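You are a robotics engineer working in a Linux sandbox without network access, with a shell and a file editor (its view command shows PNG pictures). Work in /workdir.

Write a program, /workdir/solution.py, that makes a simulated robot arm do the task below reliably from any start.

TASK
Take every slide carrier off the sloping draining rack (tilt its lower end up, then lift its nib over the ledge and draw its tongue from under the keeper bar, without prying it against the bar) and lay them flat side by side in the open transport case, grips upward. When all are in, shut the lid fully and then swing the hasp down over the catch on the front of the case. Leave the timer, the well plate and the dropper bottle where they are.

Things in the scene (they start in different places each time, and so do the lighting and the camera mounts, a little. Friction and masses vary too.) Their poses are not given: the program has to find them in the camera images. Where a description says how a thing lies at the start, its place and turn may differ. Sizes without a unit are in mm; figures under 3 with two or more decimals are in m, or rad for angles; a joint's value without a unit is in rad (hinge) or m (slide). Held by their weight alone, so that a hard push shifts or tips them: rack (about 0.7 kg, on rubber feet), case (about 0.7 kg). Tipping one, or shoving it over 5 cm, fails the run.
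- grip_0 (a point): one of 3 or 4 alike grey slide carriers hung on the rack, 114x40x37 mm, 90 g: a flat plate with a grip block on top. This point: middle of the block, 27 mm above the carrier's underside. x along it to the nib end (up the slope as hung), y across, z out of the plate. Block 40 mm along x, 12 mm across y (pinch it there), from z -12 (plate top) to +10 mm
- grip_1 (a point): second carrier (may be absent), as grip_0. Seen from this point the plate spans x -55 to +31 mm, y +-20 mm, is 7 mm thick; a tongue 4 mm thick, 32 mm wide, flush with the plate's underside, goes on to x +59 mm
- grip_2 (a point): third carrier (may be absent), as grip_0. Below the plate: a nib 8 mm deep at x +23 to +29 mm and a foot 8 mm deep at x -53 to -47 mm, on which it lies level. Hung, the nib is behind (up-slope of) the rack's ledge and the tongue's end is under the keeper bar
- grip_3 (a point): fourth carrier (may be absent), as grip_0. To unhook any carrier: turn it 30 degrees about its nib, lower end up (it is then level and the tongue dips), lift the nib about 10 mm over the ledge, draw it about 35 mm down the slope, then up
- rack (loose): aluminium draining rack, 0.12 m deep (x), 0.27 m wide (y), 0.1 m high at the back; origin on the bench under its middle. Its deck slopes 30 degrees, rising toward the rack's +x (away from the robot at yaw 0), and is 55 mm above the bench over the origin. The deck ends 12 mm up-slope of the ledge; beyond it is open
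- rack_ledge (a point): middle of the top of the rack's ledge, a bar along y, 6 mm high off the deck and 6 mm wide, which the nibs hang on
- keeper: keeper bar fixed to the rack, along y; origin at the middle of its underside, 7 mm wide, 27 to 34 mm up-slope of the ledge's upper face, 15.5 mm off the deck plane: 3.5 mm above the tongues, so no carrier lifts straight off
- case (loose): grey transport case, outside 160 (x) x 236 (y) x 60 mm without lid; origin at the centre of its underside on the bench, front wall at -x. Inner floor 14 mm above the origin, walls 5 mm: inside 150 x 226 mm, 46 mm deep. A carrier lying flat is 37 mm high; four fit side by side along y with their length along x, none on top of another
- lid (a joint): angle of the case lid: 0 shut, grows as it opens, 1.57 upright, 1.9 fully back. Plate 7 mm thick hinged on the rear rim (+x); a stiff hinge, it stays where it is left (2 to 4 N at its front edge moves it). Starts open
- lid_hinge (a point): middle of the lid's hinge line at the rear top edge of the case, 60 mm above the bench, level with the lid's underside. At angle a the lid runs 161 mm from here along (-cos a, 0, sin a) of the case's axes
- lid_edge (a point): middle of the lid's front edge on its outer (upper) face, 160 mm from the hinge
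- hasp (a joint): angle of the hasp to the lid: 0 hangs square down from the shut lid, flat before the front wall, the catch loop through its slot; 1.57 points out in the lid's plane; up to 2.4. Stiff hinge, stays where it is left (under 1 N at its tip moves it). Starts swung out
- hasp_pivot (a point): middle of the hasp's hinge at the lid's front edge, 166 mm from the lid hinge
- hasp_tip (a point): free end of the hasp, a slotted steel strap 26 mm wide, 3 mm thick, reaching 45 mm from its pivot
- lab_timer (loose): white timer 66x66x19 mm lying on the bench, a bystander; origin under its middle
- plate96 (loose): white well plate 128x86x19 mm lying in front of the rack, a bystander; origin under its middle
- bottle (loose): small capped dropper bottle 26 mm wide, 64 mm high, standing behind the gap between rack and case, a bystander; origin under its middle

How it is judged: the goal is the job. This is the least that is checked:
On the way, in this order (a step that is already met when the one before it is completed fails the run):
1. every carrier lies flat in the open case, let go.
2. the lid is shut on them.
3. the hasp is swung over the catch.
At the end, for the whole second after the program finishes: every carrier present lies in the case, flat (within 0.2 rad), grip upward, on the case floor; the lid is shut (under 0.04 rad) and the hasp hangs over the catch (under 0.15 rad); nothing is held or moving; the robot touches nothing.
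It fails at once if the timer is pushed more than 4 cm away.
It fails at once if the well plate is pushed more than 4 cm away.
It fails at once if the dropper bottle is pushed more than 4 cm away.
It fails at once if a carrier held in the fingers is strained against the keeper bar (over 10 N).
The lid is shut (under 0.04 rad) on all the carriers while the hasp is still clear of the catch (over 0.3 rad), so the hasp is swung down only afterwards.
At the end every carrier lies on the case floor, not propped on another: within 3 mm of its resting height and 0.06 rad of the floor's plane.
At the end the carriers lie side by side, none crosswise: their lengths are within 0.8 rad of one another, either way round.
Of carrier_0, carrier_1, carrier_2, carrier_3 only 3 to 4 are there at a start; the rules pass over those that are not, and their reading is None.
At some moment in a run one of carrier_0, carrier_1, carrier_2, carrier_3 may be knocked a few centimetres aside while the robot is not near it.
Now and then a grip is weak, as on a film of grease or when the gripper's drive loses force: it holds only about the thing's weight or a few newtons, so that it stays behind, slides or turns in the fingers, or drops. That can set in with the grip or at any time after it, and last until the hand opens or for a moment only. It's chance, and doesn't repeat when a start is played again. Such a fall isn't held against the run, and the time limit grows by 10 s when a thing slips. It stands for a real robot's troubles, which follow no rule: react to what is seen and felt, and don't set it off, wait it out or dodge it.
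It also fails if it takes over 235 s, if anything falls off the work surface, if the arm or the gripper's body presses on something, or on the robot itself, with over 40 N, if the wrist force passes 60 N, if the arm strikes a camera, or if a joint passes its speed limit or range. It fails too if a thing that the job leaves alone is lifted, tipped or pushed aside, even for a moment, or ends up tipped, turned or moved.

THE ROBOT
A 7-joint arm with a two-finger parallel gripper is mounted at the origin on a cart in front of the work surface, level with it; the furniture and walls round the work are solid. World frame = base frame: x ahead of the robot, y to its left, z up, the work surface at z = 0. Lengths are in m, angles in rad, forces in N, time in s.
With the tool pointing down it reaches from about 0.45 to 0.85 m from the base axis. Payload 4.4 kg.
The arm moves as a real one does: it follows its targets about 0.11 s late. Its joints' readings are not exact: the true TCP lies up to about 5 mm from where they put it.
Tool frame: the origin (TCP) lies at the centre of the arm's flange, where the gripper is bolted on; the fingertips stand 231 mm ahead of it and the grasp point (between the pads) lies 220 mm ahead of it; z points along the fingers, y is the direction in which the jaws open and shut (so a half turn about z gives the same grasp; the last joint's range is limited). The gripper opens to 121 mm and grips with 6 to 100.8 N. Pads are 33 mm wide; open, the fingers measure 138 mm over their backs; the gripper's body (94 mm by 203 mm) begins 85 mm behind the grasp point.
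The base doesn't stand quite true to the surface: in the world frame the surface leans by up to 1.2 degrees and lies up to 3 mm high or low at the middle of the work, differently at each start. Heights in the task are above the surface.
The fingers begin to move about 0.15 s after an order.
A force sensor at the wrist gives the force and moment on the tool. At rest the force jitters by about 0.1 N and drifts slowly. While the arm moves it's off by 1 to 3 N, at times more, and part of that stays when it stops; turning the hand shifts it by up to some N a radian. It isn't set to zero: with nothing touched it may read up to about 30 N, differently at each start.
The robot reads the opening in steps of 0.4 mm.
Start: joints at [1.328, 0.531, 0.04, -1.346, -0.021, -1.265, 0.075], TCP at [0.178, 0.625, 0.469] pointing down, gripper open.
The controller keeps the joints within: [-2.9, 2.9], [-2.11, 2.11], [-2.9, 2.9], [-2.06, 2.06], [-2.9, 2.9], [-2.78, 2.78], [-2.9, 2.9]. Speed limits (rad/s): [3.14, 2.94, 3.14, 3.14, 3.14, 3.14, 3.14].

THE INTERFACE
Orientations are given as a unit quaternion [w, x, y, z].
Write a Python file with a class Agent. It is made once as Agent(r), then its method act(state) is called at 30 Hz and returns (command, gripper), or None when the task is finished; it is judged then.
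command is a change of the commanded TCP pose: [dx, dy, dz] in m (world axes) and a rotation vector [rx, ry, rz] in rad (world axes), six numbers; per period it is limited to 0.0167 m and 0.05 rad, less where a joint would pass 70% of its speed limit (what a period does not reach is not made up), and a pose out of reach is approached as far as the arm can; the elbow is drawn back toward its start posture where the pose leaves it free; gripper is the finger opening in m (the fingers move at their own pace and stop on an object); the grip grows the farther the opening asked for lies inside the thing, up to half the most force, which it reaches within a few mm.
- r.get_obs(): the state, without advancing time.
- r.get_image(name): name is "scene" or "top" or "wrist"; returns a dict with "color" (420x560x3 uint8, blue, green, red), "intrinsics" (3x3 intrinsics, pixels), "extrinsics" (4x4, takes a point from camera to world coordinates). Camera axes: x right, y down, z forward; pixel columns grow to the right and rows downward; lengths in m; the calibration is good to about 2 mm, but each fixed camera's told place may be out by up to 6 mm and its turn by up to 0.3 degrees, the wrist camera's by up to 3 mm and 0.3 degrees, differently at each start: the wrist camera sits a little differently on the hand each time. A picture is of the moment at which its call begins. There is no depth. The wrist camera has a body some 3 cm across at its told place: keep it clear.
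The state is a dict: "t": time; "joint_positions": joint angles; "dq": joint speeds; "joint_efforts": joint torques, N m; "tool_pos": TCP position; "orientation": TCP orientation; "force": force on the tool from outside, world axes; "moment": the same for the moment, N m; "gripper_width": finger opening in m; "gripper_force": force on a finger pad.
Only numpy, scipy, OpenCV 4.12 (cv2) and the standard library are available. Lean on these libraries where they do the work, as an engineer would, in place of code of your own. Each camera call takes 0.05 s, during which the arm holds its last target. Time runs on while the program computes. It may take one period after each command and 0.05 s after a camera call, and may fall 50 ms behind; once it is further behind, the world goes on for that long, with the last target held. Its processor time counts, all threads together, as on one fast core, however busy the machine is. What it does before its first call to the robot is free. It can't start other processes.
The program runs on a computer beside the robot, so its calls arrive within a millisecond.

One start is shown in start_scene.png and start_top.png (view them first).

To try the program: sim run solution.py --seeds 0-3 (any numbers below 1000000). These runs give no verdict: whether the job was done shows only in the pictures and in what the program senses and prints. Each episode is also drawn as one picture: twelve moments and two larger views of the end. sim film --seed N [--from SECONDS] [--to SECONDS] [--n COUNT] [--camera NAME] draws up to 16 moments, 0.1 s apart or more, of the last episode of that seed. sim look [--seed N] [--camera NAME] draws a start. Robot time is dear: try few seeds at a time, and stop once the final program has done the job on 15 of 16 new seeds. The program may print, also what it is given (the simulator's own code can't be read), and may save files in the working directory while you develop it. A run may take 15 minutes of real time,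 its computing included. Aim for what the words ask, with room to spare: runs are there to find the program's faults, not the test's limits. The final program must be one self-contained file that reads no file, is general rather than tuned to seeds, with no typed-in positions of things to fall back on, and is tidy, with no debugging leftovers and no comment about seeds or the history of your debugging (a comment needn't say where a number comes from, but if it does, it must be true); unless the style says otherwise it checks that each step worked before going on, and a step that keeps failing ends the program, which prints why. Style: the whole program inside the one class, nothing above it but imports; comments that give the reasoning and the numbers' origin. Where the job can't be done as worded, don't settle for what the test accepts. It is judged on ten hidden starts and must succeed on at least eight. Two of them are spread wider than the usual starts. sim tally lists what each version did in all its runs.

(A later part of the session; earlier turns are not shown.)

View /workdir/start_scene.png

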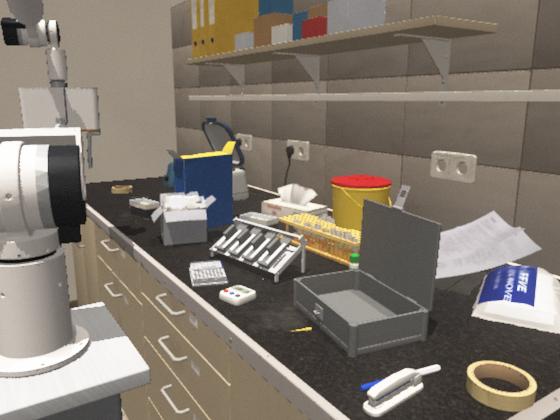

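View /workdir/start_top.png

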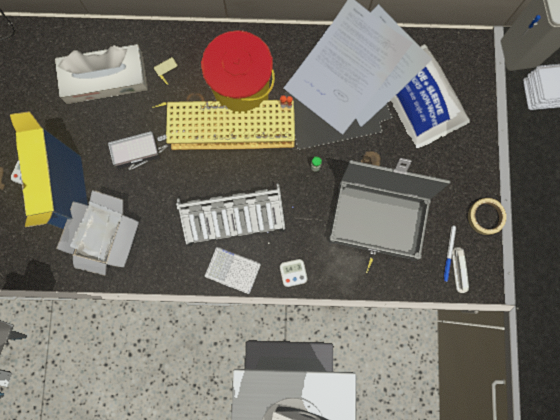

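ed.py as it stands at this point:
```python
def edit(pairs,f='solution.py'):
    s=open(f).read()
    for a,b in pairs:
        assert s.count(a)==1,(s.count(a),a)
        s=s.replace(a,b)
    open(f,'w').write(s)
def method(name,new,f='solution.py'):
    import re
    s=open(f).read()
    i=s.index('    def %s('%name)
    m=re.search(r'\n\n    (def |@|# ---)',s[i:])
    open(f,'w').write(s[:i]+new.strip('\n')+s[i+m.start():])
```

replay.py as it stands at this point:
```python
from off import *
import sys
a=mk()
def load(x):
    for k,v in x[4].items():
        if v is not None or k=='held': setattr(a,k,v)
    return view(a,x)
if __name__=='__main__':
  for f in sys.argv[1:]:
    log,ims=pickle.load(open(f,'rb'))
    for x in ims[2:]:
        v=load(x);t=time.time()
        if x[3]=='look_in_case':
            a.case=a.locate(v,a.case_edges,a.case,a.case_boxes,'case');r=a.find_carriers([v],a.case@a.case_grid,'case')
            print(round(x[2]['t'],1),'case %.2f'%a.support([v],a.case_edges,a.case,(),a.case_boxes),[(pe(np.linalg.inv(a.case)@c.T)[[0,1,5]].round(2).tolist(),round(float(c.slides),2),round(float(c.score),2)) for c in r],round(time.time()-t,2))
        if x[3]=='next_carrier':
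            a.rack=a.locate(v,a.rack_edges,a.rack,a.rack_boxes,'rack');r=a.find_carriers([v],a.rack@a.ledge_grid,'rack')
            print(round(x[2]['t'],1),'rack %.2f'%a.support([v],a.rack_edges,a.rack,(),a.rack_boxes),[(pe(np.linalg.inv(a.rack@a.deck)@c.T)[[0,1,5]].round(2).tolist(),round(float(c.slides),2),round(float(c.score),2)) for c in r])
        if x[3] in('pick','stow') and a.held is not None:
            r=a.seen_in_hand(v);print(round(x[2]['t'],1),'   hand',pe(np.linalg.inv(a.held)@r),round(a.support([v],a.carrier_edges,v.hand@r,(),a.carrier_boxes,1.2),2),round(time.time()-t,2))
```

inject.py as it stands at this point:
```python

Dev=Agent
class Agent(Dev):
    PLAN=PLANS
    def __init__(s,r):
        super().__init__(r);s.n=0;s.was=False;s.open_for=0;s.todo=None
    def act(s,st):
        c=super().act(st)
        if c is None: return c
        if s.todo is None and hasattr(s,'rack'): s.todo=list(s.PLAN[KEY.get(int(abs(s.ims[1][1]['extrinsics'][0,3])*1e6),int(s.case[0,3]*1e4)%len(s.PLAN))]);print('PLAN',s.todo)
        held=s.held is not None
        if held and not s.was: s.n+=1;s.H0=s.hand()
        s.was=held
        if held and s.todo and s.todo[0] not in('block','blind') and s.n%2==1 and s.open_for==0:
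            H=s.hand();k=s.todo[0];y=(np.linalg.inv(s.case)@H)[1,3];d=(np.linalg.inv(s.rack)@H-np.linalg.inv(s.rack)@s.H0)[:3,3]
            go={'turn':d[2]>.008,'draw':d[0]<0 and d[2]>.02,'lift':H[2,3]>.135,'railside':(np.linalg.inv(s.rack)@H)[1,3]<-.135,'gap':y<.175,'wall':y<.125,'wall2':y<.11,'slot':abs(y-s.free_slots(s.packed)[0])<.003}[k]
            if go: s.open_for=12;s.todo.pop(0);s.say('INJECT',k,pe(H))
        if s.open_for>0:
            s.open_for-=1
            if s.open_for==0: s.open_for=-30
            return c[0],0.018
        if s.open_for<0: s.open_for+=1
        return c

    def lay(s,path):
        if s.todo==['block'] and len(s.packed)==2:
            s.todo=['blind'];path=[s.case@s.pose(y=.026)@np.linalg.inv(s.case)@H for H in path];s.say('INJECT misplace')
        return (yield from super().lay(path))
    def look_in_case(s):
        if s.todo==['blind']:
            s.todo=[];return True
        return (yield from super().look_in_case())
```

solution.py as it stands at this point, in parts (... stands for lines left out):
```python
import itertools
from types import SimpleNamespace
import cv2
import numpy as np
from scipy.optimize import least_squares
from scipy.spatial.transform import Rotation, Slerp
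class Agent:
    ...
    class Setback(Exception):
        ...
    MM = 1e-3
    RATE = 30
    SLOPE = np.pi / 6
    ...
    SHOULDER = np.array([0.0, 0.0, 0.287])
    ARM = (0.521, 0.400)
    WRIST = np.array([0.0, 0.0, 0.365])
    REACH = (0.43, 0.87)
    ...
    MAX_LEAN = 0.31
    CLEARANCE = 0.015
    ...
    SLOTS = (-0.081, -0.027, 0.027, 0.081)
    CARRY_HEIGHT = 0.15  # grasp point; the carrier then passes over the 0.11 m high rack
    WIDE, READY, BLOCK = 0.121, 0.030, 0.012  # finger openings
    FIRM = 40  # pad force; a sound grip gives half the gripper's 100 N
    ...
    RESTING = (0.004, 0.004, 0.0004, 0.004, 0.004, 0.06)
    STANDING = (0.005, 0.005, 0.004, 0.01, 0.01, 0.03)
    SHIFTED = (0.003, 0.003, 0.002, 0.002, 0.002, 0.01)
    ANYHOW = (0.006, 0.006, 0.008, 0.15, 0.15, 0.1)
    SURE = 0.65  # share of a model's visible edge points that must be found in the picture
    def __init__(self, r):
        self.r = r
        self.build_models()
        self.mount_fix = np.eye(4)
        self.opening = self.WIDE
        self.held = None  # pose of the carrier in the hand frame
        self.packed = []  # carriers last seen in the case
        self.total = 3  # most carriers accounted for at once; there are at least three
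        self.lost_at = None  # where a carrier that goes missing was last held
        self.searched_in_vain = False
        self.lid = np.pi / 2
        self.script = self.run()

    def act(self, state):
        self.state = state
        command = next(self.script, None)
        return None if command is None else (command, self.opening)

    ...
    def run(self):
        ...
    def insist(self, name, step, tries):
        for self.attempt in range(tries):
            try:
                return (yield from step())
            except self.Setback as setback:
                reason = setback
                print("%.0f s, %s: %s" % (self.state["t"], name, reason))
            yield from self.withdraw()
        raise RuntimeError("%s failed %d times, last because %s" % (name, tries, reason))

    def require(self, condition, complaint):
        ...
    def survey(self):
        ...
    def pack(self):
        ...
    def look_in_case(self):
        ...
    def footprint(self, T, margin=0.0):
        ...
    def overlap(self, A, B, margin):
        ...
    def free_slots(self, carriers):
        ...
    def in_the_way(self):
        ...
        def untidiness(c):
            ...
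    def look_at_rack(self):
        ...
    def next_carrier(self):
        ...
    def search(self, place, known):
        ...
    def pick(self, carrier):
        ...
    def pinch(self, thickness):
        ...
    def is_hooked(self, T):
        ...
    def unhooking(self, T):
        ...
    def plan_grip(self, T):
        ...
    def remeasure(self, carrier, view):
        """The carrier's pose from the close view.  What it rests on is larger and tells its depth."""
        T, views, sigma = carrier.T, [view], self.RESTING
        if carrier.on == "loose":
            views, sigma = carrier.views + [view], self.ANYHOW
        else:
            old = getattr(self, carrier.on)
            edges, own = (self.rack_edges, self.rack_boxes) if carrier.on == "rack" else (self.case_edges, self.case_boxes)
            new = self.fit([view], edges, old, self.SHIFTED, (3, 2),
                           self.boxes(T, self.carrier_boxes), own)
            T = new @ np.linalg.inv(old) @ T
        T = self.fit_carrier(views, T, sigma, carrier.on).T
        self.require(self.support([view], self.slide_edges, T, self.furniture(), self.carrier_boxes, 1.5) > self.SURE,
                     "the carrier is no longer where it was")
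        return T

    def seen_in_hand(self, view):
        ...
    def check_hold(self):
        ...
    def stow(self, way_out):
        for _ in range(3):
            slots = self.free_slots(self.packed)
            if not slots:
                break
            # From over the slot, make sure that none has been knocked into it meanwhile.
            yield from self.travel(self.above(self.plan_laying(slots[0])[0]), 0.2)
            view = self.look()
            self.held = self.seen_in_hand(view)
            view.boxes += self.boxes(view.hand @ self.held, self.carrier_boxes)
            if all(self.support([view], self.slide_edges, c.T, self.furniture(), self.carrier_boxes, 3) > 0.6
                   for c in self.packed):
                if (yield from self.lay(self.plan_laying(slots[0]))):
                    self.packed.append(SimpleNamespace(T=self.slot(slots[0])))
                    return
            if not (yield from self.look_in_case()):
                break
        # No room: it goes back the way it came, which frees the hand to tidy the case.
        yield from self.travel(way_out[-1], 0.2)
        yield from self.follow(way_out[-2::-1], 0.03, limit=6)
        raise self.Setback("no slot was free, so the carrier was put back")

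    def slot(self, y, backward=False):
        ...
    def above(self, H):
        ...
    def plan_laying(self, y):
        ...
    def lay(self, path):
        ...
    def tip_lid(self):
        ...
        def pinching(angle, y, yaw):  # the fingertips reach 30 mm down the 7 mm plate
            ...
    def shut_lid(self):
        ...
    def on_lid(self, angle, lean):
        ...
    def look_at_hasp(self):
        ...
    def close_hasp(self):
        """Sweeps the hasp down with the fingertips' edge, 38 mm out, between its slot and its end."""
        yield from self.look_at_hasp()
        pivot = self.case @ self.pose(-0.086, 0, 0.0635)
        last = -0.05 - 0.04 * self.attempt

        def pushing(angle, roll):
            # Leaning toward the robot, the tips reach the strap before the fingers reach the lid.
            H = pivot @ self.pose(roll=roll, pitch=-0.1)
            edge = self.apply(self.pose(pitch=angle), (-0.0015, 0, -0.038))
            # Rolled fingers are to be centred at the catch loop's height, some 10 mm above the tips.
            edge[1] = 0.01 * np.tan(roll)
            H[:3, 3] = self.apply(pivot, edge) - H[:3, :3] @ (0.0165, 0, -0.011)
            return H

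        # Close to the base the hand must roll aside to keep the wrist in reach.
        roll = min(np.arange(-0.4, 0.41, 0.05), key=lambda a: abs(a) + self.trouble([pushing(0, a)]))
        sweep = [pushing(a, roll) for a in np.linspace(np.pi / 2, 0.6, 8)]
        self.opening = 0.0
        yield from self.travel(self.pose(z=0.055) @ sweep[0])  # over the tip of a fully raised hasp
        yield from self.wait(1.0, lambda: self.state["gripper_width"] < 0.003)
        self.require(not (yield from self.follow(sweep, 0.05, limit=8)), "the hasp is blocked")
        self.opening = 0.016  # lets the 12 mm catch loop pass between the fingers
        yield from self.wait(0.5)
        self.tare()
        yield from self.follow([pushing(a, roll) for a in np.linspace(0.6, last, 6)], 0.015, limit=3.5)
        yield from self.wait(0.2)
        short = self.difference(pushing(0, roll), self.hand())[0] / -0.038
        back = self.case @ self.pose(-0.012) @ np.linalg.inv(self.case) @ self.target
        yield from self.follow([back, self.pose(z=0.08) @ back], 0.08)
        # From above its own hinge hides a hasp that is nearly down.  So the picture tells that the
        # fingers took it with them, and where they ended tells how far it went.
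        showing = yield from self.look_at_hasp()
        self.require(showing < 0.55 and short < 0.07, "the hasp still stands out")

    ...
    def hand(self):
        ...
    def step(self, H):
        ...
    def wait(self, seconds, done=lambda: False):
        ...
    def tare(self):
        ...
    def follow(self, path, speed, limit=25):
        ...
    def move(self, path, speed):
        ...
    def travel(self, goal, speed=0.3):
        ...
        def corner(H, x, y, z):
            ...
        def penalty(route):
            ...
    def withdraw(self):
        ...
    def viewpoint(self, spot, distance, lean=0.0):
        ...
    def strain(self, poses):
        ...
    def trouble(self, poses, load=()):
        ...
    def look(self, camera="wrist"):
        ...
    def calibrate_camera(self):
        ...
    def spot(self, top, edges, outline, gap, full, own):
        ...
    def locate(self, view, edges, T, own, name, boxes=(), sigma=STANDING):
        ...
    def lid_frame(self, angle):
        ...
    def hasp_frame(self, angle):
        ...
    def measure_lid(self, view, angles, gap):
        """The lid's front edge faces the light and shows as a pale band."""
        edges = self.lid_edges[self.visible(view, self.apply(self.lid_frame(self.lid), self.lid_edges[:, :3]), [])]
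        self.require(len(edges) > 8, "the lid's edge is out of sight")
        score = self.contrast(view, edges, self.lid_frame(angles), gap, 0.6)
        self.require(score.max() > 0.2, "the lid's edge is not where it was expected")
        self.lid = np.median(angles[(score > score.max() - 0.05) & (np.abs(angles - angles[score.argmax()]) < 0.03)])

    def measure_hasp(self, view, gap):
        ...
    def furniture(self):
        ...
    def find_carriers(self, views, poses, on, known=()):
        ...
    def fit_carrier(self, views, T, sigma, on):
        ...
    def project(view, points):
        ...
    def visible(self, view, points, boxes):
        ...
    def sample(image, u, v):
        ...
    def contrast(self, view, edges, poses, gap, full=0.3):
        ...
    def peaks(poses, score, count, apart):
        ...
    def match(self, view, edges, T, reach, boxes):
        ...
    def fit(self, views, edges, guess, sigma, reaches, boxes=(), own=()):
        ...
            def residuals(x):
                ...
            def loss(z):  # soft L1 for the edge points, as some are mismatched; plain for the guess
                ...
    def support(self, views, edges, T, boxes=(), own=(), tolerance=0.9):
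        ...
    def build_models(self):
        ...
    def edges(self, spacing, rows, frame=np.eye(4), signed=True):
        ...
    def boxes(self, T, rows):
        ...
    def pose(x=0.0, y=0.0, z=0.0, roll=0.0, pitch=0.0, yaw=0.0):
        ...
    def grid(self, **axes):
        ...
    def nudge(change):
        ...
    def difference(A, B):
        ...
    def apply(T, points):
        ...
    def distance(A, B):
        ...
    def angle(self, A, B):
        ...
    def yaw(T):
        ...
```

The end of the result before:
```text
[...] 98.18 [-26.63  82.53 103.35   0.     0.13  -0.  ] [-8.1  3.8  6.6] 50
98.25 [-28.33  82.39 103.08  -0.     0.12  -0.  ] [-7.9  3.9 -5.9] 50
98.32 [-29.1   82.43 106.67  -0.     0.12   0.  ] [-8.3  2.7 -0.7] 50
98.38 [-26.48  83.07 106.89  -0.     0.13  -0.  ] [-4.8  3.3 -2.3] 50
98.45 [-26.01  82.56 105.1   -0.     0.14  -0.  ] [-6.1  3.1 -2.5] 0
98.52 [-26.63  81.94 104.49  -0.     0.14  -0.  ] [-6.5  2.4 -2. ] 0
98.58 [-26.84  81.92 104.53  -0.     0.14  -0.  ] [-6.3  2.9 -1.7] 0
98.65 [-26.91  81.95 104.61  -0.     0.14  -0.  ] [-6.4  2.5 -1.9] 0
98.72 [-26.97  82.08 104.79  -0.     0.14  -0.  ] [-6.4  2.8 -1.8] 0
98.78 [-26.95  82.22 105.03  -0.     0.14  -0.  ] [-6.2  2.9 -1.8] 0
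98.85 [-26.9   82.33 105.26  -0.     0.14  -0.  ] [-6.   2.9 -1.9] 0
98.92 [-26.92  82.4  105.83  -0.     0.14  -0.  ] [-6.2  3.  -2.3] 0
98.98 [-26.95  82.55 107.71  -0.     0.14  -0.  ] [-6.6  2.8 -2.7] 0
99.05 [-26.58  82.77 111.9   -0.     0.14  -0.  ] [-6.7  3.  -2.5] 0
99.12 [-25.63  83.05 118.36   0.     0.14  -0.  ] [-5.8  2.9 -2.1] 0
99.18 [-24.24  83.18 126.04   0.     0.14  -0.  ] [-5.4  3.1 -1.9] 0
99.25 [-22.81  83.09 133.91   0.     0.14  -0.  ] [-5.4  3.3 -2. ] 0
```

```bash
cd /workdir && awk 'length>120{print FILENAME":"FNR": "length": "$0}' solution.py; python3 -m pyflakes solution.py 2>&1 | head; python3 - <<'E'
import re
s=open('solution.py').read()
for n in sorted(set(re.findall(r'def (\w+)',s))|set(re.findall(r'self\.(\w+)',s))|set(re.findall(r'^    ([A-Z_]+)\b',s,re.M))):
    if len(re.findall(r'\b%s\b'%n,s))<2: print('single use',n)
E
```

```text
solution.py:187: 126:                 places += [self.case, (self.rack + self.case) / 2, self.rack @ self.pose(-0.17), self.case @ self.pose(-0.15)]
solution.py:305: 123:             edges, own = (self.rack_edges, self.rack_boxes) if carrier.on == "rack" else (self.case_edges, self.case_boxes)
solution.py:325: 122:             score = self.contrast(view, shown, poses, 0.0015) + self.contrast(view, shown[shown[:, 9] > 0], poses, 0.0015)
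solution.py:327: 126:             C = max(C, slipped, key=lambda P: sum(self.support([view], e, P, (), own, 1.2) for e in (edges, self.slide_ends)))
solution.py:384: 121:             options.append((abs(slant) + 0.5 * abs(lean) + self.trouble([self.above(path[0]), path[0], path[-1]]), path))
solution.py:428: 130:         self.require(not (yield from self.follow([pinching(self.lid, y, yaw)], 0.035, limit=5)), "the fingers met the lid's edge")
solution.py:545: 125:         swing = np.maximum(np.linalg.norm(np.diff(wrists, axis=0), axis=1), 0.3 * (turns[1:] * turns[:-1].inv()).magnitude())
solution.py:630: 133:         shoulder = np.arccos(arms[:, 2] / span) - np.arccos(np.minimum((upper ** 2 + span ** 2 - fore ** 2) / (2 * upper * span), 1))
solution.py:742: 131:                 tries = (self.pose(*np.outer(ray, np.arange(-0.02, 0.075, 0.005)))[:, None] @ T @ self.tilt_grid).reshape(-1, 4, 4)
solution.py:789: 126:         return cv2.remap(image, u.astype(np.float32), v.astype(np.float32), cv2.INTER_LINEAR, borderMode=cv2.BORDER_REPLICATE)
solution.py:818: 121:         along, across = (self.project(view, points + self.MM * edges[:, i:i + 3] @ T[:3, :3].T) - pixels for i in (3, 6))
solution.py:885: 125:         self.carrier_boxes = [(-20, 20, -6.5, 6.5, -11, 10), (-54, 30, -19.5, 19.5, -19, -13), (30, 58, -15, 15, -19, -16.5)]
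solution.py:890: 123:         outline = [((34, 0, 20), (34, 125, 20), -X), ((-80, 0, 0), (-80, 125, 0), X), ((-76, 132, 2.5), (5, 132, 2.5), -Y)]
solution.py:891: 127:         details = [((27, 0, 20), (27, 125, 20), X), ((12.4, 0, 0), (12.4, 120, 0), -X), ((24, 132, 20.5), (36, 132, 20.5), -Y)]
solution.py:902: 127:                    ((75, 0, 59.5), (75, 102, 59.5), X), ((-75, 0, 14), (-75, 100, 14), X), ((-62, 113, 14), (62, 113, 14), -Y)]
solution.py:906: 138:         self.rim_points = self.edges(15, [((x, 0, 60), (x, 118, 60), X) for x in (-78, 78)] + [((-78, 116, 60), (78, 116, 60), X)])[:, :3]
solution.py:907: 129:         self.shut_edges = self.edges(8, [((-81.2, 20, 66.5), (-81.2, 110, 66.5), X), ((-72, 118.8, 66.5), (72, 118.8, 66.5), -Y),
solution.py:912: 122:         self.lid_points = self.grid(x=np.linspace(-0.161, 0, 7), y=np.linspace(-0.118, 0.118, 13), z=[0, 0.007])[:, :3, 3]
solution.py:918: 127:         self.reach_grid = self.grid(x=np.arange(0.36, 0.8, 0.01), y=np.arange(-0.5, 0.5, 0.01), yaw=np.arange(-0.7, 0.71, 0.1))
solution.py:924: 142:         self.case_grid = self.grid(x=np.arange(-0.054, 0.055, 0.003), y=np.arange(-0.096, 0.097, 0.003), z=[0.041], yaw=half_turn) @ by_slides
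solution.py:925: 140:         self.bench_grid = self.grid(x=np.arange(-0.12, 0.121, 0.004), y=np.arange(-0.18, 0.181, 0.004), z=[0.01], yaw=half_turn) @ by_slides
solution.py:928: 139:         self.slip_grid = self.grid(x=np.arange(-0.014, 0.015, 0.001), z=np.arange(-0.014, 0.005, 0.002), pitch=np.arange(-0.6, 0.61, 0.05))
single use __init__
single use act
```

```bash
cd /workdir && cp solution.py d/sol_before_tidy.py && python3 - <<'E'
from ed import *
edit([
("""        self.mount_fix = np.eye(4)
        self.opening = self.WIDE
""","""        self.state = None  # the latest readings
        self.target = None  # the commanded hand pose
        self.rest = None  # what the force sensor reads when nothing is touched
        self.opening = self.WIDE  # the commanded finger opening
        self.attempt = 0  # how often the present step has failed
        self.mount_fix = np.eye(4)  # from the wrist camera's told place to its true one
        self.rack = self.case = self.lid = self.hasp = None  # poses and angles, as last measured
"""),
("        self.lid = np.pi / 2\n        self.script","        self.script"),
("        for self.attempt in range(tries):\n","        for attempt in range(tries):\n            self.attempt = attempt\n"),
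("""        edges = self.lid_edges[self.visible(view, self.apply(self.lid_frame(self.lid), self.lid_edges[:, :3]), [])]
""","""        about = np.median(angles) if self.lid is None else self.lid
        edges = self.lid_edges[self.visible(view, self.apply(self.lid_frame(about), self.lid_edges[:, :3]), [])]
"""),
("""                places += [self.case, (self.rack + self.case) / 2, self.rack @ self.pose(-0.17), self.case @ self.pose(-0.15)]
""","""                between = (self.rack + self.case) / 2
                places += [self.case, between, self.rack @ self.pose(-0.17), self.case @ self.pose(-0.15)]
"""),
("""            old = getattr(self, carrier.on)
            edges, own = (self.rack_edges, self.rack_boxes) if carrier.on == "rack" else (self.case_edges, self.case_boxes)
            new = self.fit([view], edges, old, self.SHIFTED, (3, 2),
                           self.boxes(T, self.carrier_boxes), own)
""","""            old, edges, own = {"rack": (self.rack, self.rack_edges, self.rack_boxes),
                               "case": (self.case, self.case_edges, self.case_boxes)}[carrier.on]
            new = self.fit([view], edges, old, self.SHIFTED, (3, 2), self.boxes(T, self.carrier_boxes), own)
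"""),
("""            score = self.contrast(view, shown, poses, 0.0015) + self.contrast(view, shown[shown[:, 9] > 0], poses, 0.0015)
""","""            score = sum(self.contrast(view, e, poses, 0.0015) for e in (shown, shown[shown[:, 9] > 0]))
"""),
("""            C = max(C, slipped, key=lambda P: sum(self.support([view], e, P, (), own, 1.2) for e in (edges, self.slide_ends)))
""","""            C = max(C, slipped, key=lambda P: sum(self.support([view], e, P, (), own, 1.2)
                                                  for e in (edges, self.slide_ends)))
"""),
("""            options.append((abs(slant) + 0.5 * abs(lean) + self.trouble([self.above(path[0]), path[0], path[-1]]), path))
""","""            cost = abs(slant) + 0.5 * abs(lean) + self.trouble([self.above(path[0]), path[0], path[-1]])
            options.append((cost, path))
"""),
("""        self.require(not (yield from self.follow([pinching(self.lid, y, yaw)], 0.035, limit=5)), "the fingers met the lid's edge")
""","""        blocked = yield from self.follow([pinching(self.lid, y, yaw)], 0.035, limit=5)
        self.require(not blocked, "the fingers met the lid's edge")
"""),
("""        swing = np.maximum(np.linalg.norm(np.diff(wrists, axis=0), axis=1), 0.3 * (turns[1:] * turns[:-1].inv()).magnitude())
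""","""        turning = (turns[1:] * turns[:-1].inv()).magnitude()
        swing = np.maximum(np.linalg.norm(np.diff(wrists, axis=0), axis=1), 0.3 * turning)
"""),
("""        shoulder = np.arccos(arms[:, 2] / span) - np.arccos(np.minimum((upper ** 2 + span ** 2 - fore ** 2) / (2 * upper * span), 1))
""","""        bend = np.arccos(np.minimum((upper ** 2 + span ** 2 - fore ** 2) / (2 * upper * span), 1))
        shoulder = np.arccos(arms[:, 2] / span) - bend
"""),
("""                tries = (self.pose(*np.outer(ray, np.arange(-0.02, 0.075, 0.005)))[:, None] @ T @ self.tilt_grid).reshape(-1, 4, 4)
""","""                along_ray = self.pose(*np.outer(ray, np.arange(-0.02, 0.075, 0.005)))
                tries = (along_ray[:, None] @ T @ self.tilt_grid).reshape(-1, 4, 4)
"""),
("""        return cv2.remap(image, u.astype(np.float32), v.astype(np.float32), cv2.INTER_LINEAR, borderMode=cv2.BORDER_REPLICATE)
""","""        return cv2.remap(image, np.float32(u), np.float32(v), cv2.INTER_LINEAR, borderMode=cv2.BORDER_REPLICATE)
"""),
("""        along, across = (self.project(view, points + self.MM * edges[:, i:i + 3] @ T[:3, :3].T) - pixels for i in (3, 6))
""","""        along, across = (self.project(view, points + self.MM * way @ T[:3, :3].T) - pixels
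                         for way in (edges[:, 3:6], edges[:, 6:9]))
"""),
("""(-54, 30, -19.5, 19.5, -19, -13), (30, 58, -15, 15, -19, -16.5)]""","""(-54, 30, -19.5, 19.5, -19, -13),
                              (30, 58, -15, 15, -19, -16.5)]"""),
("""((-80, 0, 0), (-80, 125, 0), X), ((-76, 132, 2.5)""","""((-80, 0, 0), (-80, 125, 0), X),
                   ((-76, 132, 2.5)"""),
("""((12.4, 0, 0), (12.4, 120, 0), -X), ((24, 132""","""((12.4, 0, 0), (12.4, 120, 0), -X),
                   ((24, 132"""),
("""((-75, 0, 14), (-75, 100, 14), X), ((-62, 113""","""((-75, 0, 14), (-75, 100, 14), X),
                   ((-62, 113"""),
("""        self.rim_points = self.edges(15, [((x, 0, 60), (x, 118, 60), X) for x in (-78, 78)] + [((-78, 116, 60), (78, 116, 60), X)])[:, :3]
        self.shut_edges = self.edges(8, [((-81.2, 20, 66.5), (-81.2, 110, 66.5), X), ((-72, 118.8, 66.5), (72, 118.8, 66.5), -Y),
""","""        rim = [((x, 0, 60), (x, 118, 60), X) for x in (-78, 78)] + [((-78, 116, 60), (78, 116, 60), X)]
        self.rim_points = self.edges(15, rim)[:, :3]
        self.shut_edges = self.edges(8, [((-81.2, 20, 66.5), (-81.2, 110, 66.5), X),
                                         ((-72, 118.8, 66.5), (72, 118.8, 66.5), -Y),
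"""),
("""y=np.linspace(-0.118, 0.118, 13), z=[0, 0.007])""","""y=np.linspace(-0.118, 0.118, 13),
                                    z=[0, 0.007])"""),
("""y=np.arange(-0.5, 0.5, 0.01), yaw=""","""y=np.arange(-0.5, 0.5, 0.01),
                                    yaw="""),
("""y=np.arange(-0.096, 0.097, 0.003), z=[0.041]""","""y=np.arange(-0.096, 0.097, 0.003),
                                   z=[0.041]"""),
("""y=np.arange(-0.18, 0.181, 0.004), z=[0.01]""","""y=np.arange(-0.18, 0.181, 0.004),
                                    z=[0.01]"""),
("""z=np.arange(-0.014, 0.005, 0.002), pitch=""","""z=np.arange(-0.014, 0.005, 0.002),
                                   pitch="""),
("way_out[-2::-1], 0.03, limit=6)","way_out[-2::-1], 0.02, limit=6)"),
("        last = -0.05 - 0.04 * self.attempt\n","        last = -0.05 - 0.04 * self.attempt  # aimed past shut, so that touch ends the sweep\n"),
])
E
awk 'length>120{print FNR": "length}' solution.py; wc -l solution.py; cat off.py; sed -i "s/hasattr(s,'rack')/s.case is not None/" inject.py
python3 replay.py d/r_332495.pkl 2>&1 | tail -12; python3 kin.py 6 1 2>&1 | tail -12
```

```text
1012 solution.py
import pickle,time,numpy as np,cv2,importlib
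from solution import Agent
from scipy.spatial.transform import Rotation
np.set_printoptions(precision=4,suppress=True,linewidth=190)
class Fake:
    def get_obs(s): return s.x[2]
    def get_image(s,n): return s.x[1]
def mk():
    a=Agent(Fake());a.attempt=0;return a
def view(a,x): a.r.x=x;return a.look(x[0])
def pe(T): return np.r_[T[:3,3]*1e3,Rotation.from_matrix(T[:3,:3]).as_euler('xyz')].round(3)
def over(a,v,items,f=2):
    im=cv2.resize(v.colour.astype('u1'),None,fx=f,fy=f,interpolation=cv2.INTER_CUBIC)
    for E,T,bx in items:
        P=a.apply(T,E[:,:3]);U=a.project(v,P)[a.visible(v,P,bx)]
        for u in U: cv2.circle(im,tuple(int(round(x)) for x in (u+.5)*f-.5),1,(0,0,255),-1)
    return im
14.0    hand [ 0.53  -0.032  0.016  0.     0.001 -0.003] 0.89 0.01
16.1    hand [ 0.045 -0.059 -0.034  0.     0.002  0.002] 0.93 0.01
21.6    hand [-0.283 -0.028 -0.149  0.     0.001  0.003] 0.93 0.01
29.1 case 0.94 [([-8.72, -80.25, 0.0], 0.84, 1.22)] 0.26
36.7    hand [ 0.775 -0.086 -0.037 -0.     0.001 -0.001] 0.93 0.01
38.9    hand [-0.002 -0.016 -0.069  0.     0.002 -0.   ] 0.93 0.01
44.3    hand [-0.391  0.    -0.096 -0.    -0.     0.003] 0.96 0.01
51.6 case 0.96 [([-8.98, -26.4, -0.0], 0.98, 1.39), ([-9.0, -80.19, -0.0], 0.96, 1.34)] 0.26
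60.1    hand [ 0.091 -0.108  0.018 -0.     0.001 -0.001] 0.89 0.01
62.2    hand [ 0.057  0.005  0.006  0.     0.001 -0.001] 0.92 0.01
67.9    hand [-0.295  0.035 -0.055  0.    -0.     0.002] 0.94 0.01
75.2 case 0.97 [([-8.85, 27.75, -0.0], 0.99, 1.39), ([-8.88, -26.51, 0.0], 0.98, 1.39), ([-8.8, -80.34, -0.0], 0.98, 1.37)] 0.26
2 [0.43 0.5 ] -0.49 [0.81 0.8 ] 1.16 [ 1.37 -1.11] t 51 q2 0.53 q3 1.85 q6 1.12 q7 1.60 sp 10.75 err 3122.9 room 63@4 9 s, packing the carriers: the arm cannot reach the pose
15 s, packing the carriers: the arm cannot reach the pose
20 s, packing the carriers: the arm
3 [-0.3  -0.39] 1.93 [ 0.7  -1.06] -0.42 [ 1.58 -1.22] t 55 q2 -0.41 q3 2.90 q6 1.05 q7 1.83 sp 52.45 err 4914.5 room 100@0 24 s, finding the rack and the case: the arm cannot reach the pose
40 s, finding the rack and the case: the arm cannot reach the pose
55 s, finding th
4 [1.51 0.18] 3.05 [-0.37  0.03] -0.78 [ 2.33 -1.16] t 59 q2 0.53 q3 1.71 q6 1.27 q7 2.75 sp 43.37 err 5838.4 room 100@0 22 s, finding the rack and the case: the arm cannot reach the pose
40 s, finding the rack and the case: the arm cannot reach the pose
58 s, finding th
5 [1.22 0.79] 0.1 [ 0.07 -1.15] -0.74 [ 1.41 -1.67] t 41 q2 0.53 q3 1.73 q6 1.26 q7 0.71 sp 33.72 err 3446.5 room 100@0 14 s, finding the rack and the case: the arm cannot reach the pose
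26 s, finding the rack and the case: the arm cannot reach the pose
40 s, finding th
```

```bash
cd /workdir && cat kin.py | head -40; python3 kin.py 8 0.02 2>&1 | cut -c1-220 | tail -12
```

```text
import sys,numpy as np,io,contextlib
from types import SimpleNamespace as NS
from solution import Agent
from ik import *
from multiprocessing import Pool
W=np.array([0,.025,.015,.025,.005,.025,0])
class K(Agent):
    def calibrate_camera(s): pass
    def look(s,c='wrist'): return NS(hand=s.hand(),boxes=[])
    def survey(s):
        s.rack,s.case,s.lid,s.hasp=s.truth;yield from s.look_at_rack()
    def locate(s,v,e,T,*a,**k): return T
    def find_carriers(s,v,p,on,known=()):
        if on=='rack': return list(s.hung)
        if on=='case': return [NS(T=c.T,on='case') for c in s.packed]
        return []
    def remeasure(s,c,v): s.hung=[h for h in s.hung if h is not c];s.block=True;return c.T
    def seen_in_hand(s,v): return s.held
    def support(s,*a,**k): return 1
    def measure_hasp(s,*a): return 0
    def measure_lid(s,*a): pass
    def tip_lid(s): s.block=True;s.phase='lid';yield from super().tip_lid()
    def shut_lid(s): s.block=False;s.phase='lid';yield from super().shut_lid()
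def one(seed):
    g=np.random.default_rng(seed);u=lambda a,b:g.uniform(a,b);a=K(None);w=WIDE
    while 1:
        rack=a.pose(u(.52-w,.63+w),u(.125-w,.185+w),0,yaw=u(-.2-3*w,.2+3*w));case=a.pose(u(.455-w,.6+w),u(-.265-w,-.135+w),0,yaw=u(-.17-3*w,.17+3*w))
        ends=a.apply(np.linalg.inv(case)@rack,[(-.07,-.135,0),(.04,-.135,0)])
        if ends[:,1].min()>.118+.04: break
    a.truth=rack,case,u(1.45-w,1.8+w),u(1.15-3*w,2.1);a.phase='pack';a.block=False
    a.hung=[NS(T=rack@a.deck@a.pose(-.023,y+u(-.005,.005),.027),on='rack') for y in (-.088,-.029,.029,.088)]
    q=Q0.copy();T=fk(q)[0];C=T.copy();wd=.121;t=0;rec=[];out=io.StringIO()
    with contextlib.redirect_stdout(out):
      while t<240:
        st=dict(t=t,joint_positions=q,dq=np.zeros(7),tool_pos=T[:3,3].copy(),orientation=Rotation.from_matrix(T[:3,:3]).as_quat(scalar_first=True),force=np.zeros(3),gripper_width=wd,gripper_force=50)
        c=a.act(st)
        if c is None: break
        d,o=c;wd=max(o,.0117 if a.block else 0)
        C=C.copy();C[:3,3]+=d[:3];C[:3,:3]=Rotation.from_rotvec(d[3:]).as_matrix()@C[:3,:3]
        qn=solve(q,C,1,W);sp=np.abs(qn-q).max()*30/3.14
4 [0.64 0.16] 0.25 [ 0.45 -0.18] -0.06 [1.74 1.27] t 107 q2 0.11 q3 0.48 q6 0.40 q7 1.34 sp 0.32 err 0.0 room 16@87 96 s, tipping the lid: the fingers did not close on it
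101 s, tipping the lid: the fingers did not close on it
106 s, tipping the lid: the fingers did
5 [0.62 0.19] 0.01 [ 0.49 -0.28] -0.05 [1.59 1.14] t 110 q2 0.25 q3 0.43 q6 0.34 q7 1.18 sp 0.35 err 0.0 room 12@25 98 s, tipping the lid: the fingers did not close on it
103 s, tipping the lid: the fingers did not close on it
108 s, tipping the lid: the fingers did
6 [0.6  0.14] 0.09 [ 0.46 -0.28] 0.16 [1.43 2.08] t 119 q2 0.16 q3 0.45 q6 0.35 q7 1.14 sp 0.32 err 0.0 room 12@99 107 s, tipping the lid: the fingers did not close on it
112 s, tipping the lid: the fingers did not close on it
117 s, tipping the lid: the fingers di
7 [0.59 0.19] 0.14 [ 0.48 -0.23] 0.17 [1.43 1.92] t 118 q2 0.17 q3 0.68 q6 0.34 q7 1.14 sp 0.54 err 0.0 room 12@99 107 s, tipping the lid: the fingers did not close on it
111 s, tipping the lid: the fingers did not close on it
116 s, tipping the lid: the fingers di
```

```bash
cd /workdir && sed -i "s/wd=max(o,.0117 if a.block else 0)/wd=max(o,(.0068 if a.phase=='lid' else .0117) if a.block else 0)/" kin.py && python3 kin.py 16 0.03 2>&1 | cut -c1-200
```

```bash
cd /workdir && sim run solution.py --seeds 100-103
```

```text
0 [0.54 0.15] -0.27 [ 0.45 -0.17] 0.08 [1.67 1.46] t 127 q2 0.16 q3 0.79 q6 0.30 q7 1.51 sp 0.49 err 0.0 room -3@15 ok
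1 [0.58 0.21] -0.21 [ 0.62 -0.24] -0.04 [1.76 1.49] t 123 q2 0.25 q3 0.72 q6 0.32 q7 1.41 sp 6.18 err 48.6 room 14@83 ok
2 [0.53 0.13] 0.18 [ 0.44 -0.18] 0.12 [1.5  1.12] t 133 q2 0.11 q3 0.74 q6 0.39 q7 1.55 sp 0.42 err 0.0 room -15@14 ok
3 [0.5  0.12] 0.17 [ 0.54 -0.28] -0.03 [1.62 1.23] t 120 q2 0.24 q3 0.70 q6 0.45 q7 1.20 sp 0.51 err 0.0 room 16@61 ok
4 [0.65 0.16] 0.28 [ 0.44 -0.18] -0.06 [1.75 1.24] t 121 q2 0.14 q3 0.80 q6 0.42 q7 1.61 sp 0.31 err 0.0 room 12@68 ok
5 [0.63 0.19] 0.01 [ 0.48 -0.28] -0.06 [1.59 1.11] t 123 q2 0.25 q3 0.59 q6 0.35 q7 1.14 sp 0.34 err 0.0 room 12@26 ok
6 [0.6  0.13] 0.1 [ 0.45 -0.29] 0.18 [1.42 2.08] t 130 q2 0.15 q3 0.54 q6 0.35 q7 1.43 sp 0.32 err 0.0 room 10@92 ok
7 [0.6 0.2] 0.16 [ 0.47 -0.24] 0.19 [1.42 1.91] t 131 q2 0.15 q3 0.84 q6 0.35 q7 1.50 sp 0.56 err 0.0 room 12@99 ok
8 [0.55 0.21] -0.11 [ 0.59 -0.13] -0.06 [1.6  1.45] t 118 q2 0.25 q3 0.71 q6 0.29 q7 1.41 sp 0.45 err 0.0 room 13@86 ok
9 [0.64 0.21] -0.27 [ 0.51 -0.2 ] -0.23 [1.42 1.92] t 120 q2 0.23 q3 0.84 q6 0.34 q7 1.27 sp 0.47 err 0.0 room 12@24 ok
10 [0.65 0.12] 0.19 [ 0.46 -0.2 ] -0.19 [1.7  1.94] t 120 q2 0.13 q3 0.83 q6 0.41 q7 1.53 sp 0.31 err 0.0 room 10@8 ok
11 [0.51 0.15] 0.06 [ 0.43 -0.27] 0.22 [1.45 1.19] t 131 q2 0.14 q3 0.74 q6 0.35 q7 1.70 sp 0.51 err 0.0 room 1@68 ok
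12 [0.53 0.21] -0.18 [ 0.46 -0.23] -0.14 [1.69 1.18] t 124 q2 0.17 q3 0.76 q6 0.31 q7 1.40 sp 0.47 err 0.0 room 14@48 ok
13 [0.64 0.2 ] 0.18 [ 0.48 -0.28] 0.23 [1.67 1.06] t 128 q2 0.25 q3 0.48 q6 0.40 q7 1.30 sp 0.53 err 0.0 room 14@97 ok
14 [0.63 0.14] 0.12 [ 0.6  -0.17] 0.03 [1.73 1.8 ] t 114 q2 0.26 q3 0.42 q6 0.29 q7 1.37 sp 0.35 err 0.0 room 14@43 ok
15 [0.61 0.19] -0.09 [ 0.43 -0.19] -0.18 [1.71 1.42] t 122 q2 0.13 q3 1.14 q6 0.32 q7 1.80 sp 0.35 err 0.0 room 16@88 ok
```

```text
seed 100: ran (152.02 s, 3.89 s of it while the program computed)
  peaks (forces smoothed over 0.04 s; joint_speed as a share of its limit): {'wrist_N': 14.51, 'joint_speed': 0.33}
  printed:
    47 s, packing the carriers: no slot was free, so the carrier was put back
    104 s: the grip feels weak, gripping again
    Done: 4 carriers packed, lid shut, hasp over the catch.
seed 101: ran (115.92 s, 3.97 s of it while the program computed)
  peaks (forces smoothed over 0.04 s; joint_speed as a share of its limit): {'wrist_N': 18.08, 'joint_speed': 0.36}
  printed:
    Done: 3 carriers packed, lid shut, hasp over the catch.
seed 102: ran (111.32 s, 3.7 s of it while the program computed)
  peaks (forces smoothed over 0.04 s; joint_speed as a share of its limit): {'wrist_N': 15.32, 'joint_speed': 0.38}
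  printed:
    Done: 3 carriers packed, lid shut, hasp over the catch.
seed 103: ran (121.24 s, 3.66 s of it while the program computed)
  peaks (forces smoothed over 0.04 s; joint_speed as a share of its limit): {'wrist_N': 17.93, 'joint_speed': 0.29}
  printed:
    65 s: the grip feels weak, gripping again
    Done: 3 carriers packed, lid shut, hasp over the catch.
seed 100 drawn, picture: /workdir/pics/film_34_100.png
seed 101 drawn, picture: /workdir/pics/film_34_101.png
seed 102 drawn, picture: /workdir/pics/film_34_102.png
seed 103 drawn, picture: /workdir/pics/film_34_103.png
4 run
```

View /workdir/pics/film_34_100.png

```bash
cd /workdir && sim film --seed 100 --from 28 --to 54 --n 16 --camera wrist; sed -n 40,60p kin.py; cat ik.py
```

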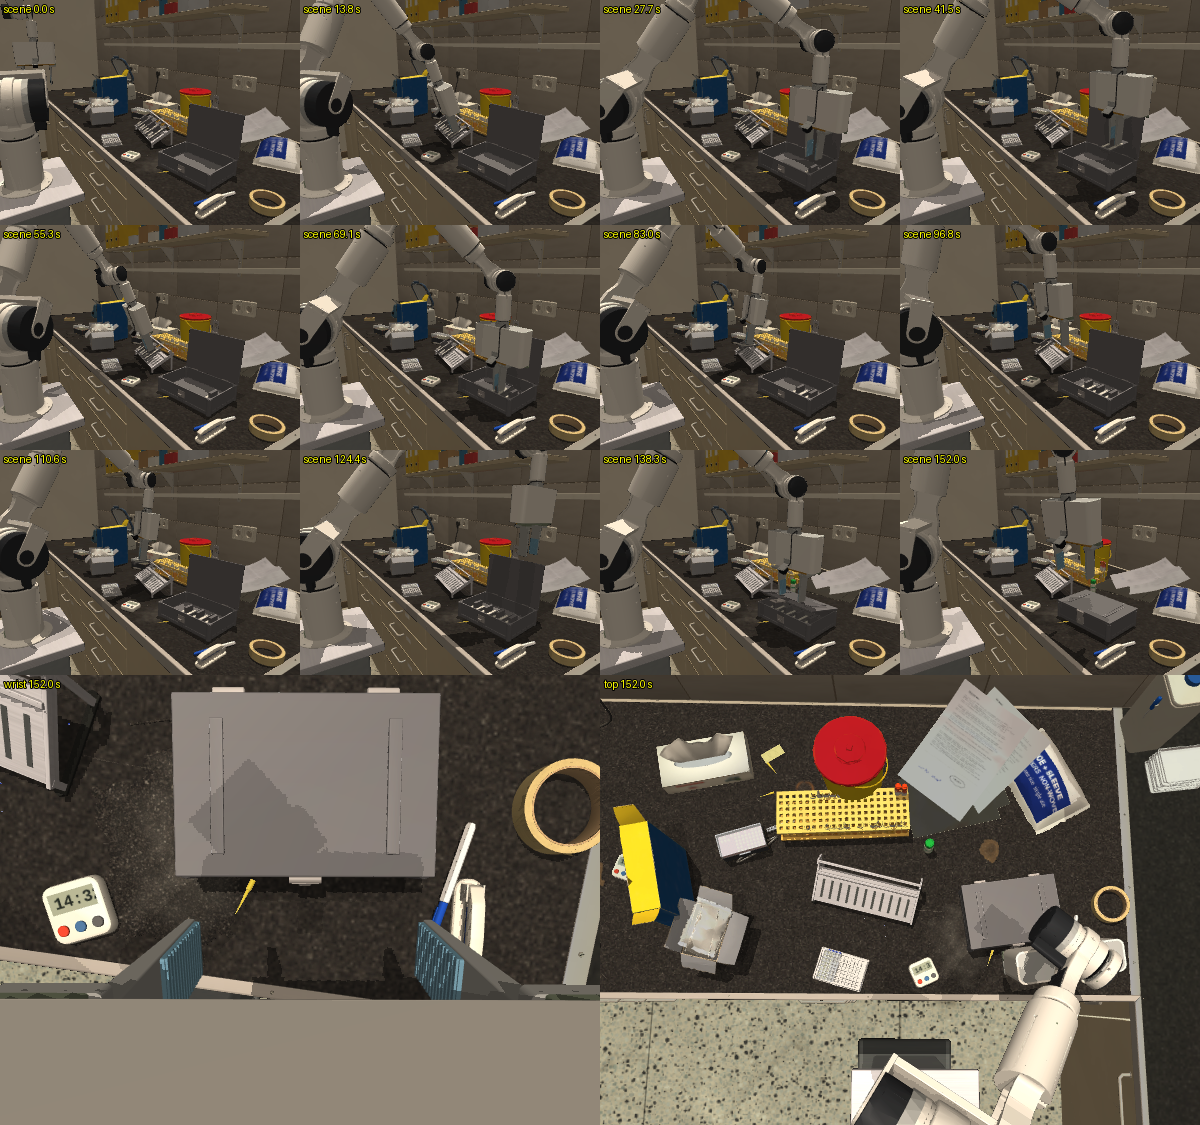

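```text
picture: /workdir/pics/part_5_100.png
        qn=solve(q,C,1,W);sp=np.abs(qn-q).max()*30/3.14
        if sp>.7: qn=q+(qn-q)*.7/sp
        q=qn;T=fk(q)[0];err=np.linalg.norm(T[:3,3]-C[:3,3]);C=T.copy();t+=1/30
        room=0
        if a.phase=='pack' and round(t*30)%3==0:
            a.CLEARANCE=.1;H=T@a.tool_to_hand;room=.1-(a.trouble([H],a.boxes(np.eye(4),[(-17,17,-wd*500-9,wd*500+9,-11,85)])+(a.boxes(a.held,[(-55,59,-20,20,-27,10)]) if a.held is not None else []) if H[2,3]>.122 else [])-a.strain([H]))/200;a.CLEARANCE=Agent.CLEARANCE
        rec.append((t,q[1],abs(q[2]),abs(q[5]),abs(q[6]),sp,err,room or 1))
    r=np.array(rec)
    return seed,rack[:2,3].round(2),round(a.yaw(rack),2),case[:2,3].round(2),round(a.yaw(case),2),np.round(a.truth[2:],2),'t %.0f q2 %.2f q3 %.2f q6 %.2f q7 %.2f sp %.2f err %.1f room %.0f@%.0f'%(t,r[:,1].min(),r[:,2].max(),r[:,3].min(),r[:,4].max(),r[:,5].max(),r[:,6].sum()*1e3,r[:,7].min()*1e3,r[r[:,7].argmin(),0]),out.getvalue()[:150].replace('Done: 4 carriers packed, lid shut, hasp over the catch.\n','ok')
WIDE=float(sys.argv[2])
if __name__=='__main__':
    with Pool(4) as p:
        for r in p.imap(one,range(int(sys.argv[1]))): print(*r)
import numpy as np,cv2
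from scipy.spatial.transform import Rotation
OFF=np.array([[0,0,.287],[0,.0827,0],[0,0,.521],[0,-.0703,0],[0,0,.4001],[0,-.0504,0],[0,0,.1448],[0,0,0]])
AX=np.array([[0,0,1],[0,1,0],[0,0,1],[0,-1,0],[0,0,1],[0,-1,0],[0,0,1.]])
Q0=np.array([1.328,0.531,0.04,-1.346,-0.021,-1.265,0.075]);LIM=np.array([2.9,2.11,2.9,2.055,2.9,2.78,2.9])
def fk(q):
    R=np.eye(3);p=np.zeros(3);A=[];P=[]
    for i in range(7):
        p=p+R@OFF[i];A.append(R@AX[i]);P.append(p);R=R@cv2.Rodrigues(AX[i]*q[i])[0]
    A=np.array(A);J=np.vstack([np.cross(A,p-np.array(P)).T,A.T])
    T=np.eye(4);T[:3,:3]=R@np.diag([-1,-1,1]);T[:3,3]=p
    return T,J
def solve(q,T,k=.02,W=np.ones(7)):
    q=q.copy()
    for it in range(4):
        C,J=fk(q);e=np.r_[T[:3,3]-C[:3,3],Rotation.from_matrix(T[:3,:3]@C[:3,:3].T).as_rotvec()]
        free=np.ones(7,bool)
        for _ in range(2):
            Jf=J*free;Ji=Jf.T@np.linalg.inv(Jf@Jf.T+1e-6*np.eye(6))
            d=Ji@e
            if it==0: d=d+(np.diag(free*1.)-Ji@Jf)@(k*W*(Q0-q))
            bad=(abs(q+d)>LIM+1e-9)&free
            if not bad.any(): break
            if it>0 or True: free&=~(bad&(abs(q)>LIM-1e-3))
        q=np.clip(q+d,-LIM,LIM)
    return q
if __name__=='__main__':
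    import pickle
    np.set_printoptions(precision=2,suppress=True,linewidth=170)
    t2h=np.diag([1,-1,-1,1.]);t2h[2,3]=.22
    for f in ('d/run3.pkl','d/run7.pkl'):
        log=pickle.load(open(f,'rb'))[0];Q=np.array([l[0]['joint_positions'] for l in log]);print(Q.min(0),Q.max(0))
        log=log[1:1000]
        for k in (.005,.01,.02,.04):
            q=Q0;E=[]
            for i,l in enumerate(log[:-4]):
                q=solve(q,l[1]@np.linalg.inv(t2h),k);E.append(q-log[i+3][0]['joint_positions'])
            print(f,k,np.abs(E).mean(0),np.abs(E).max(0))
```

View /workdir/pics/part_5_100.png

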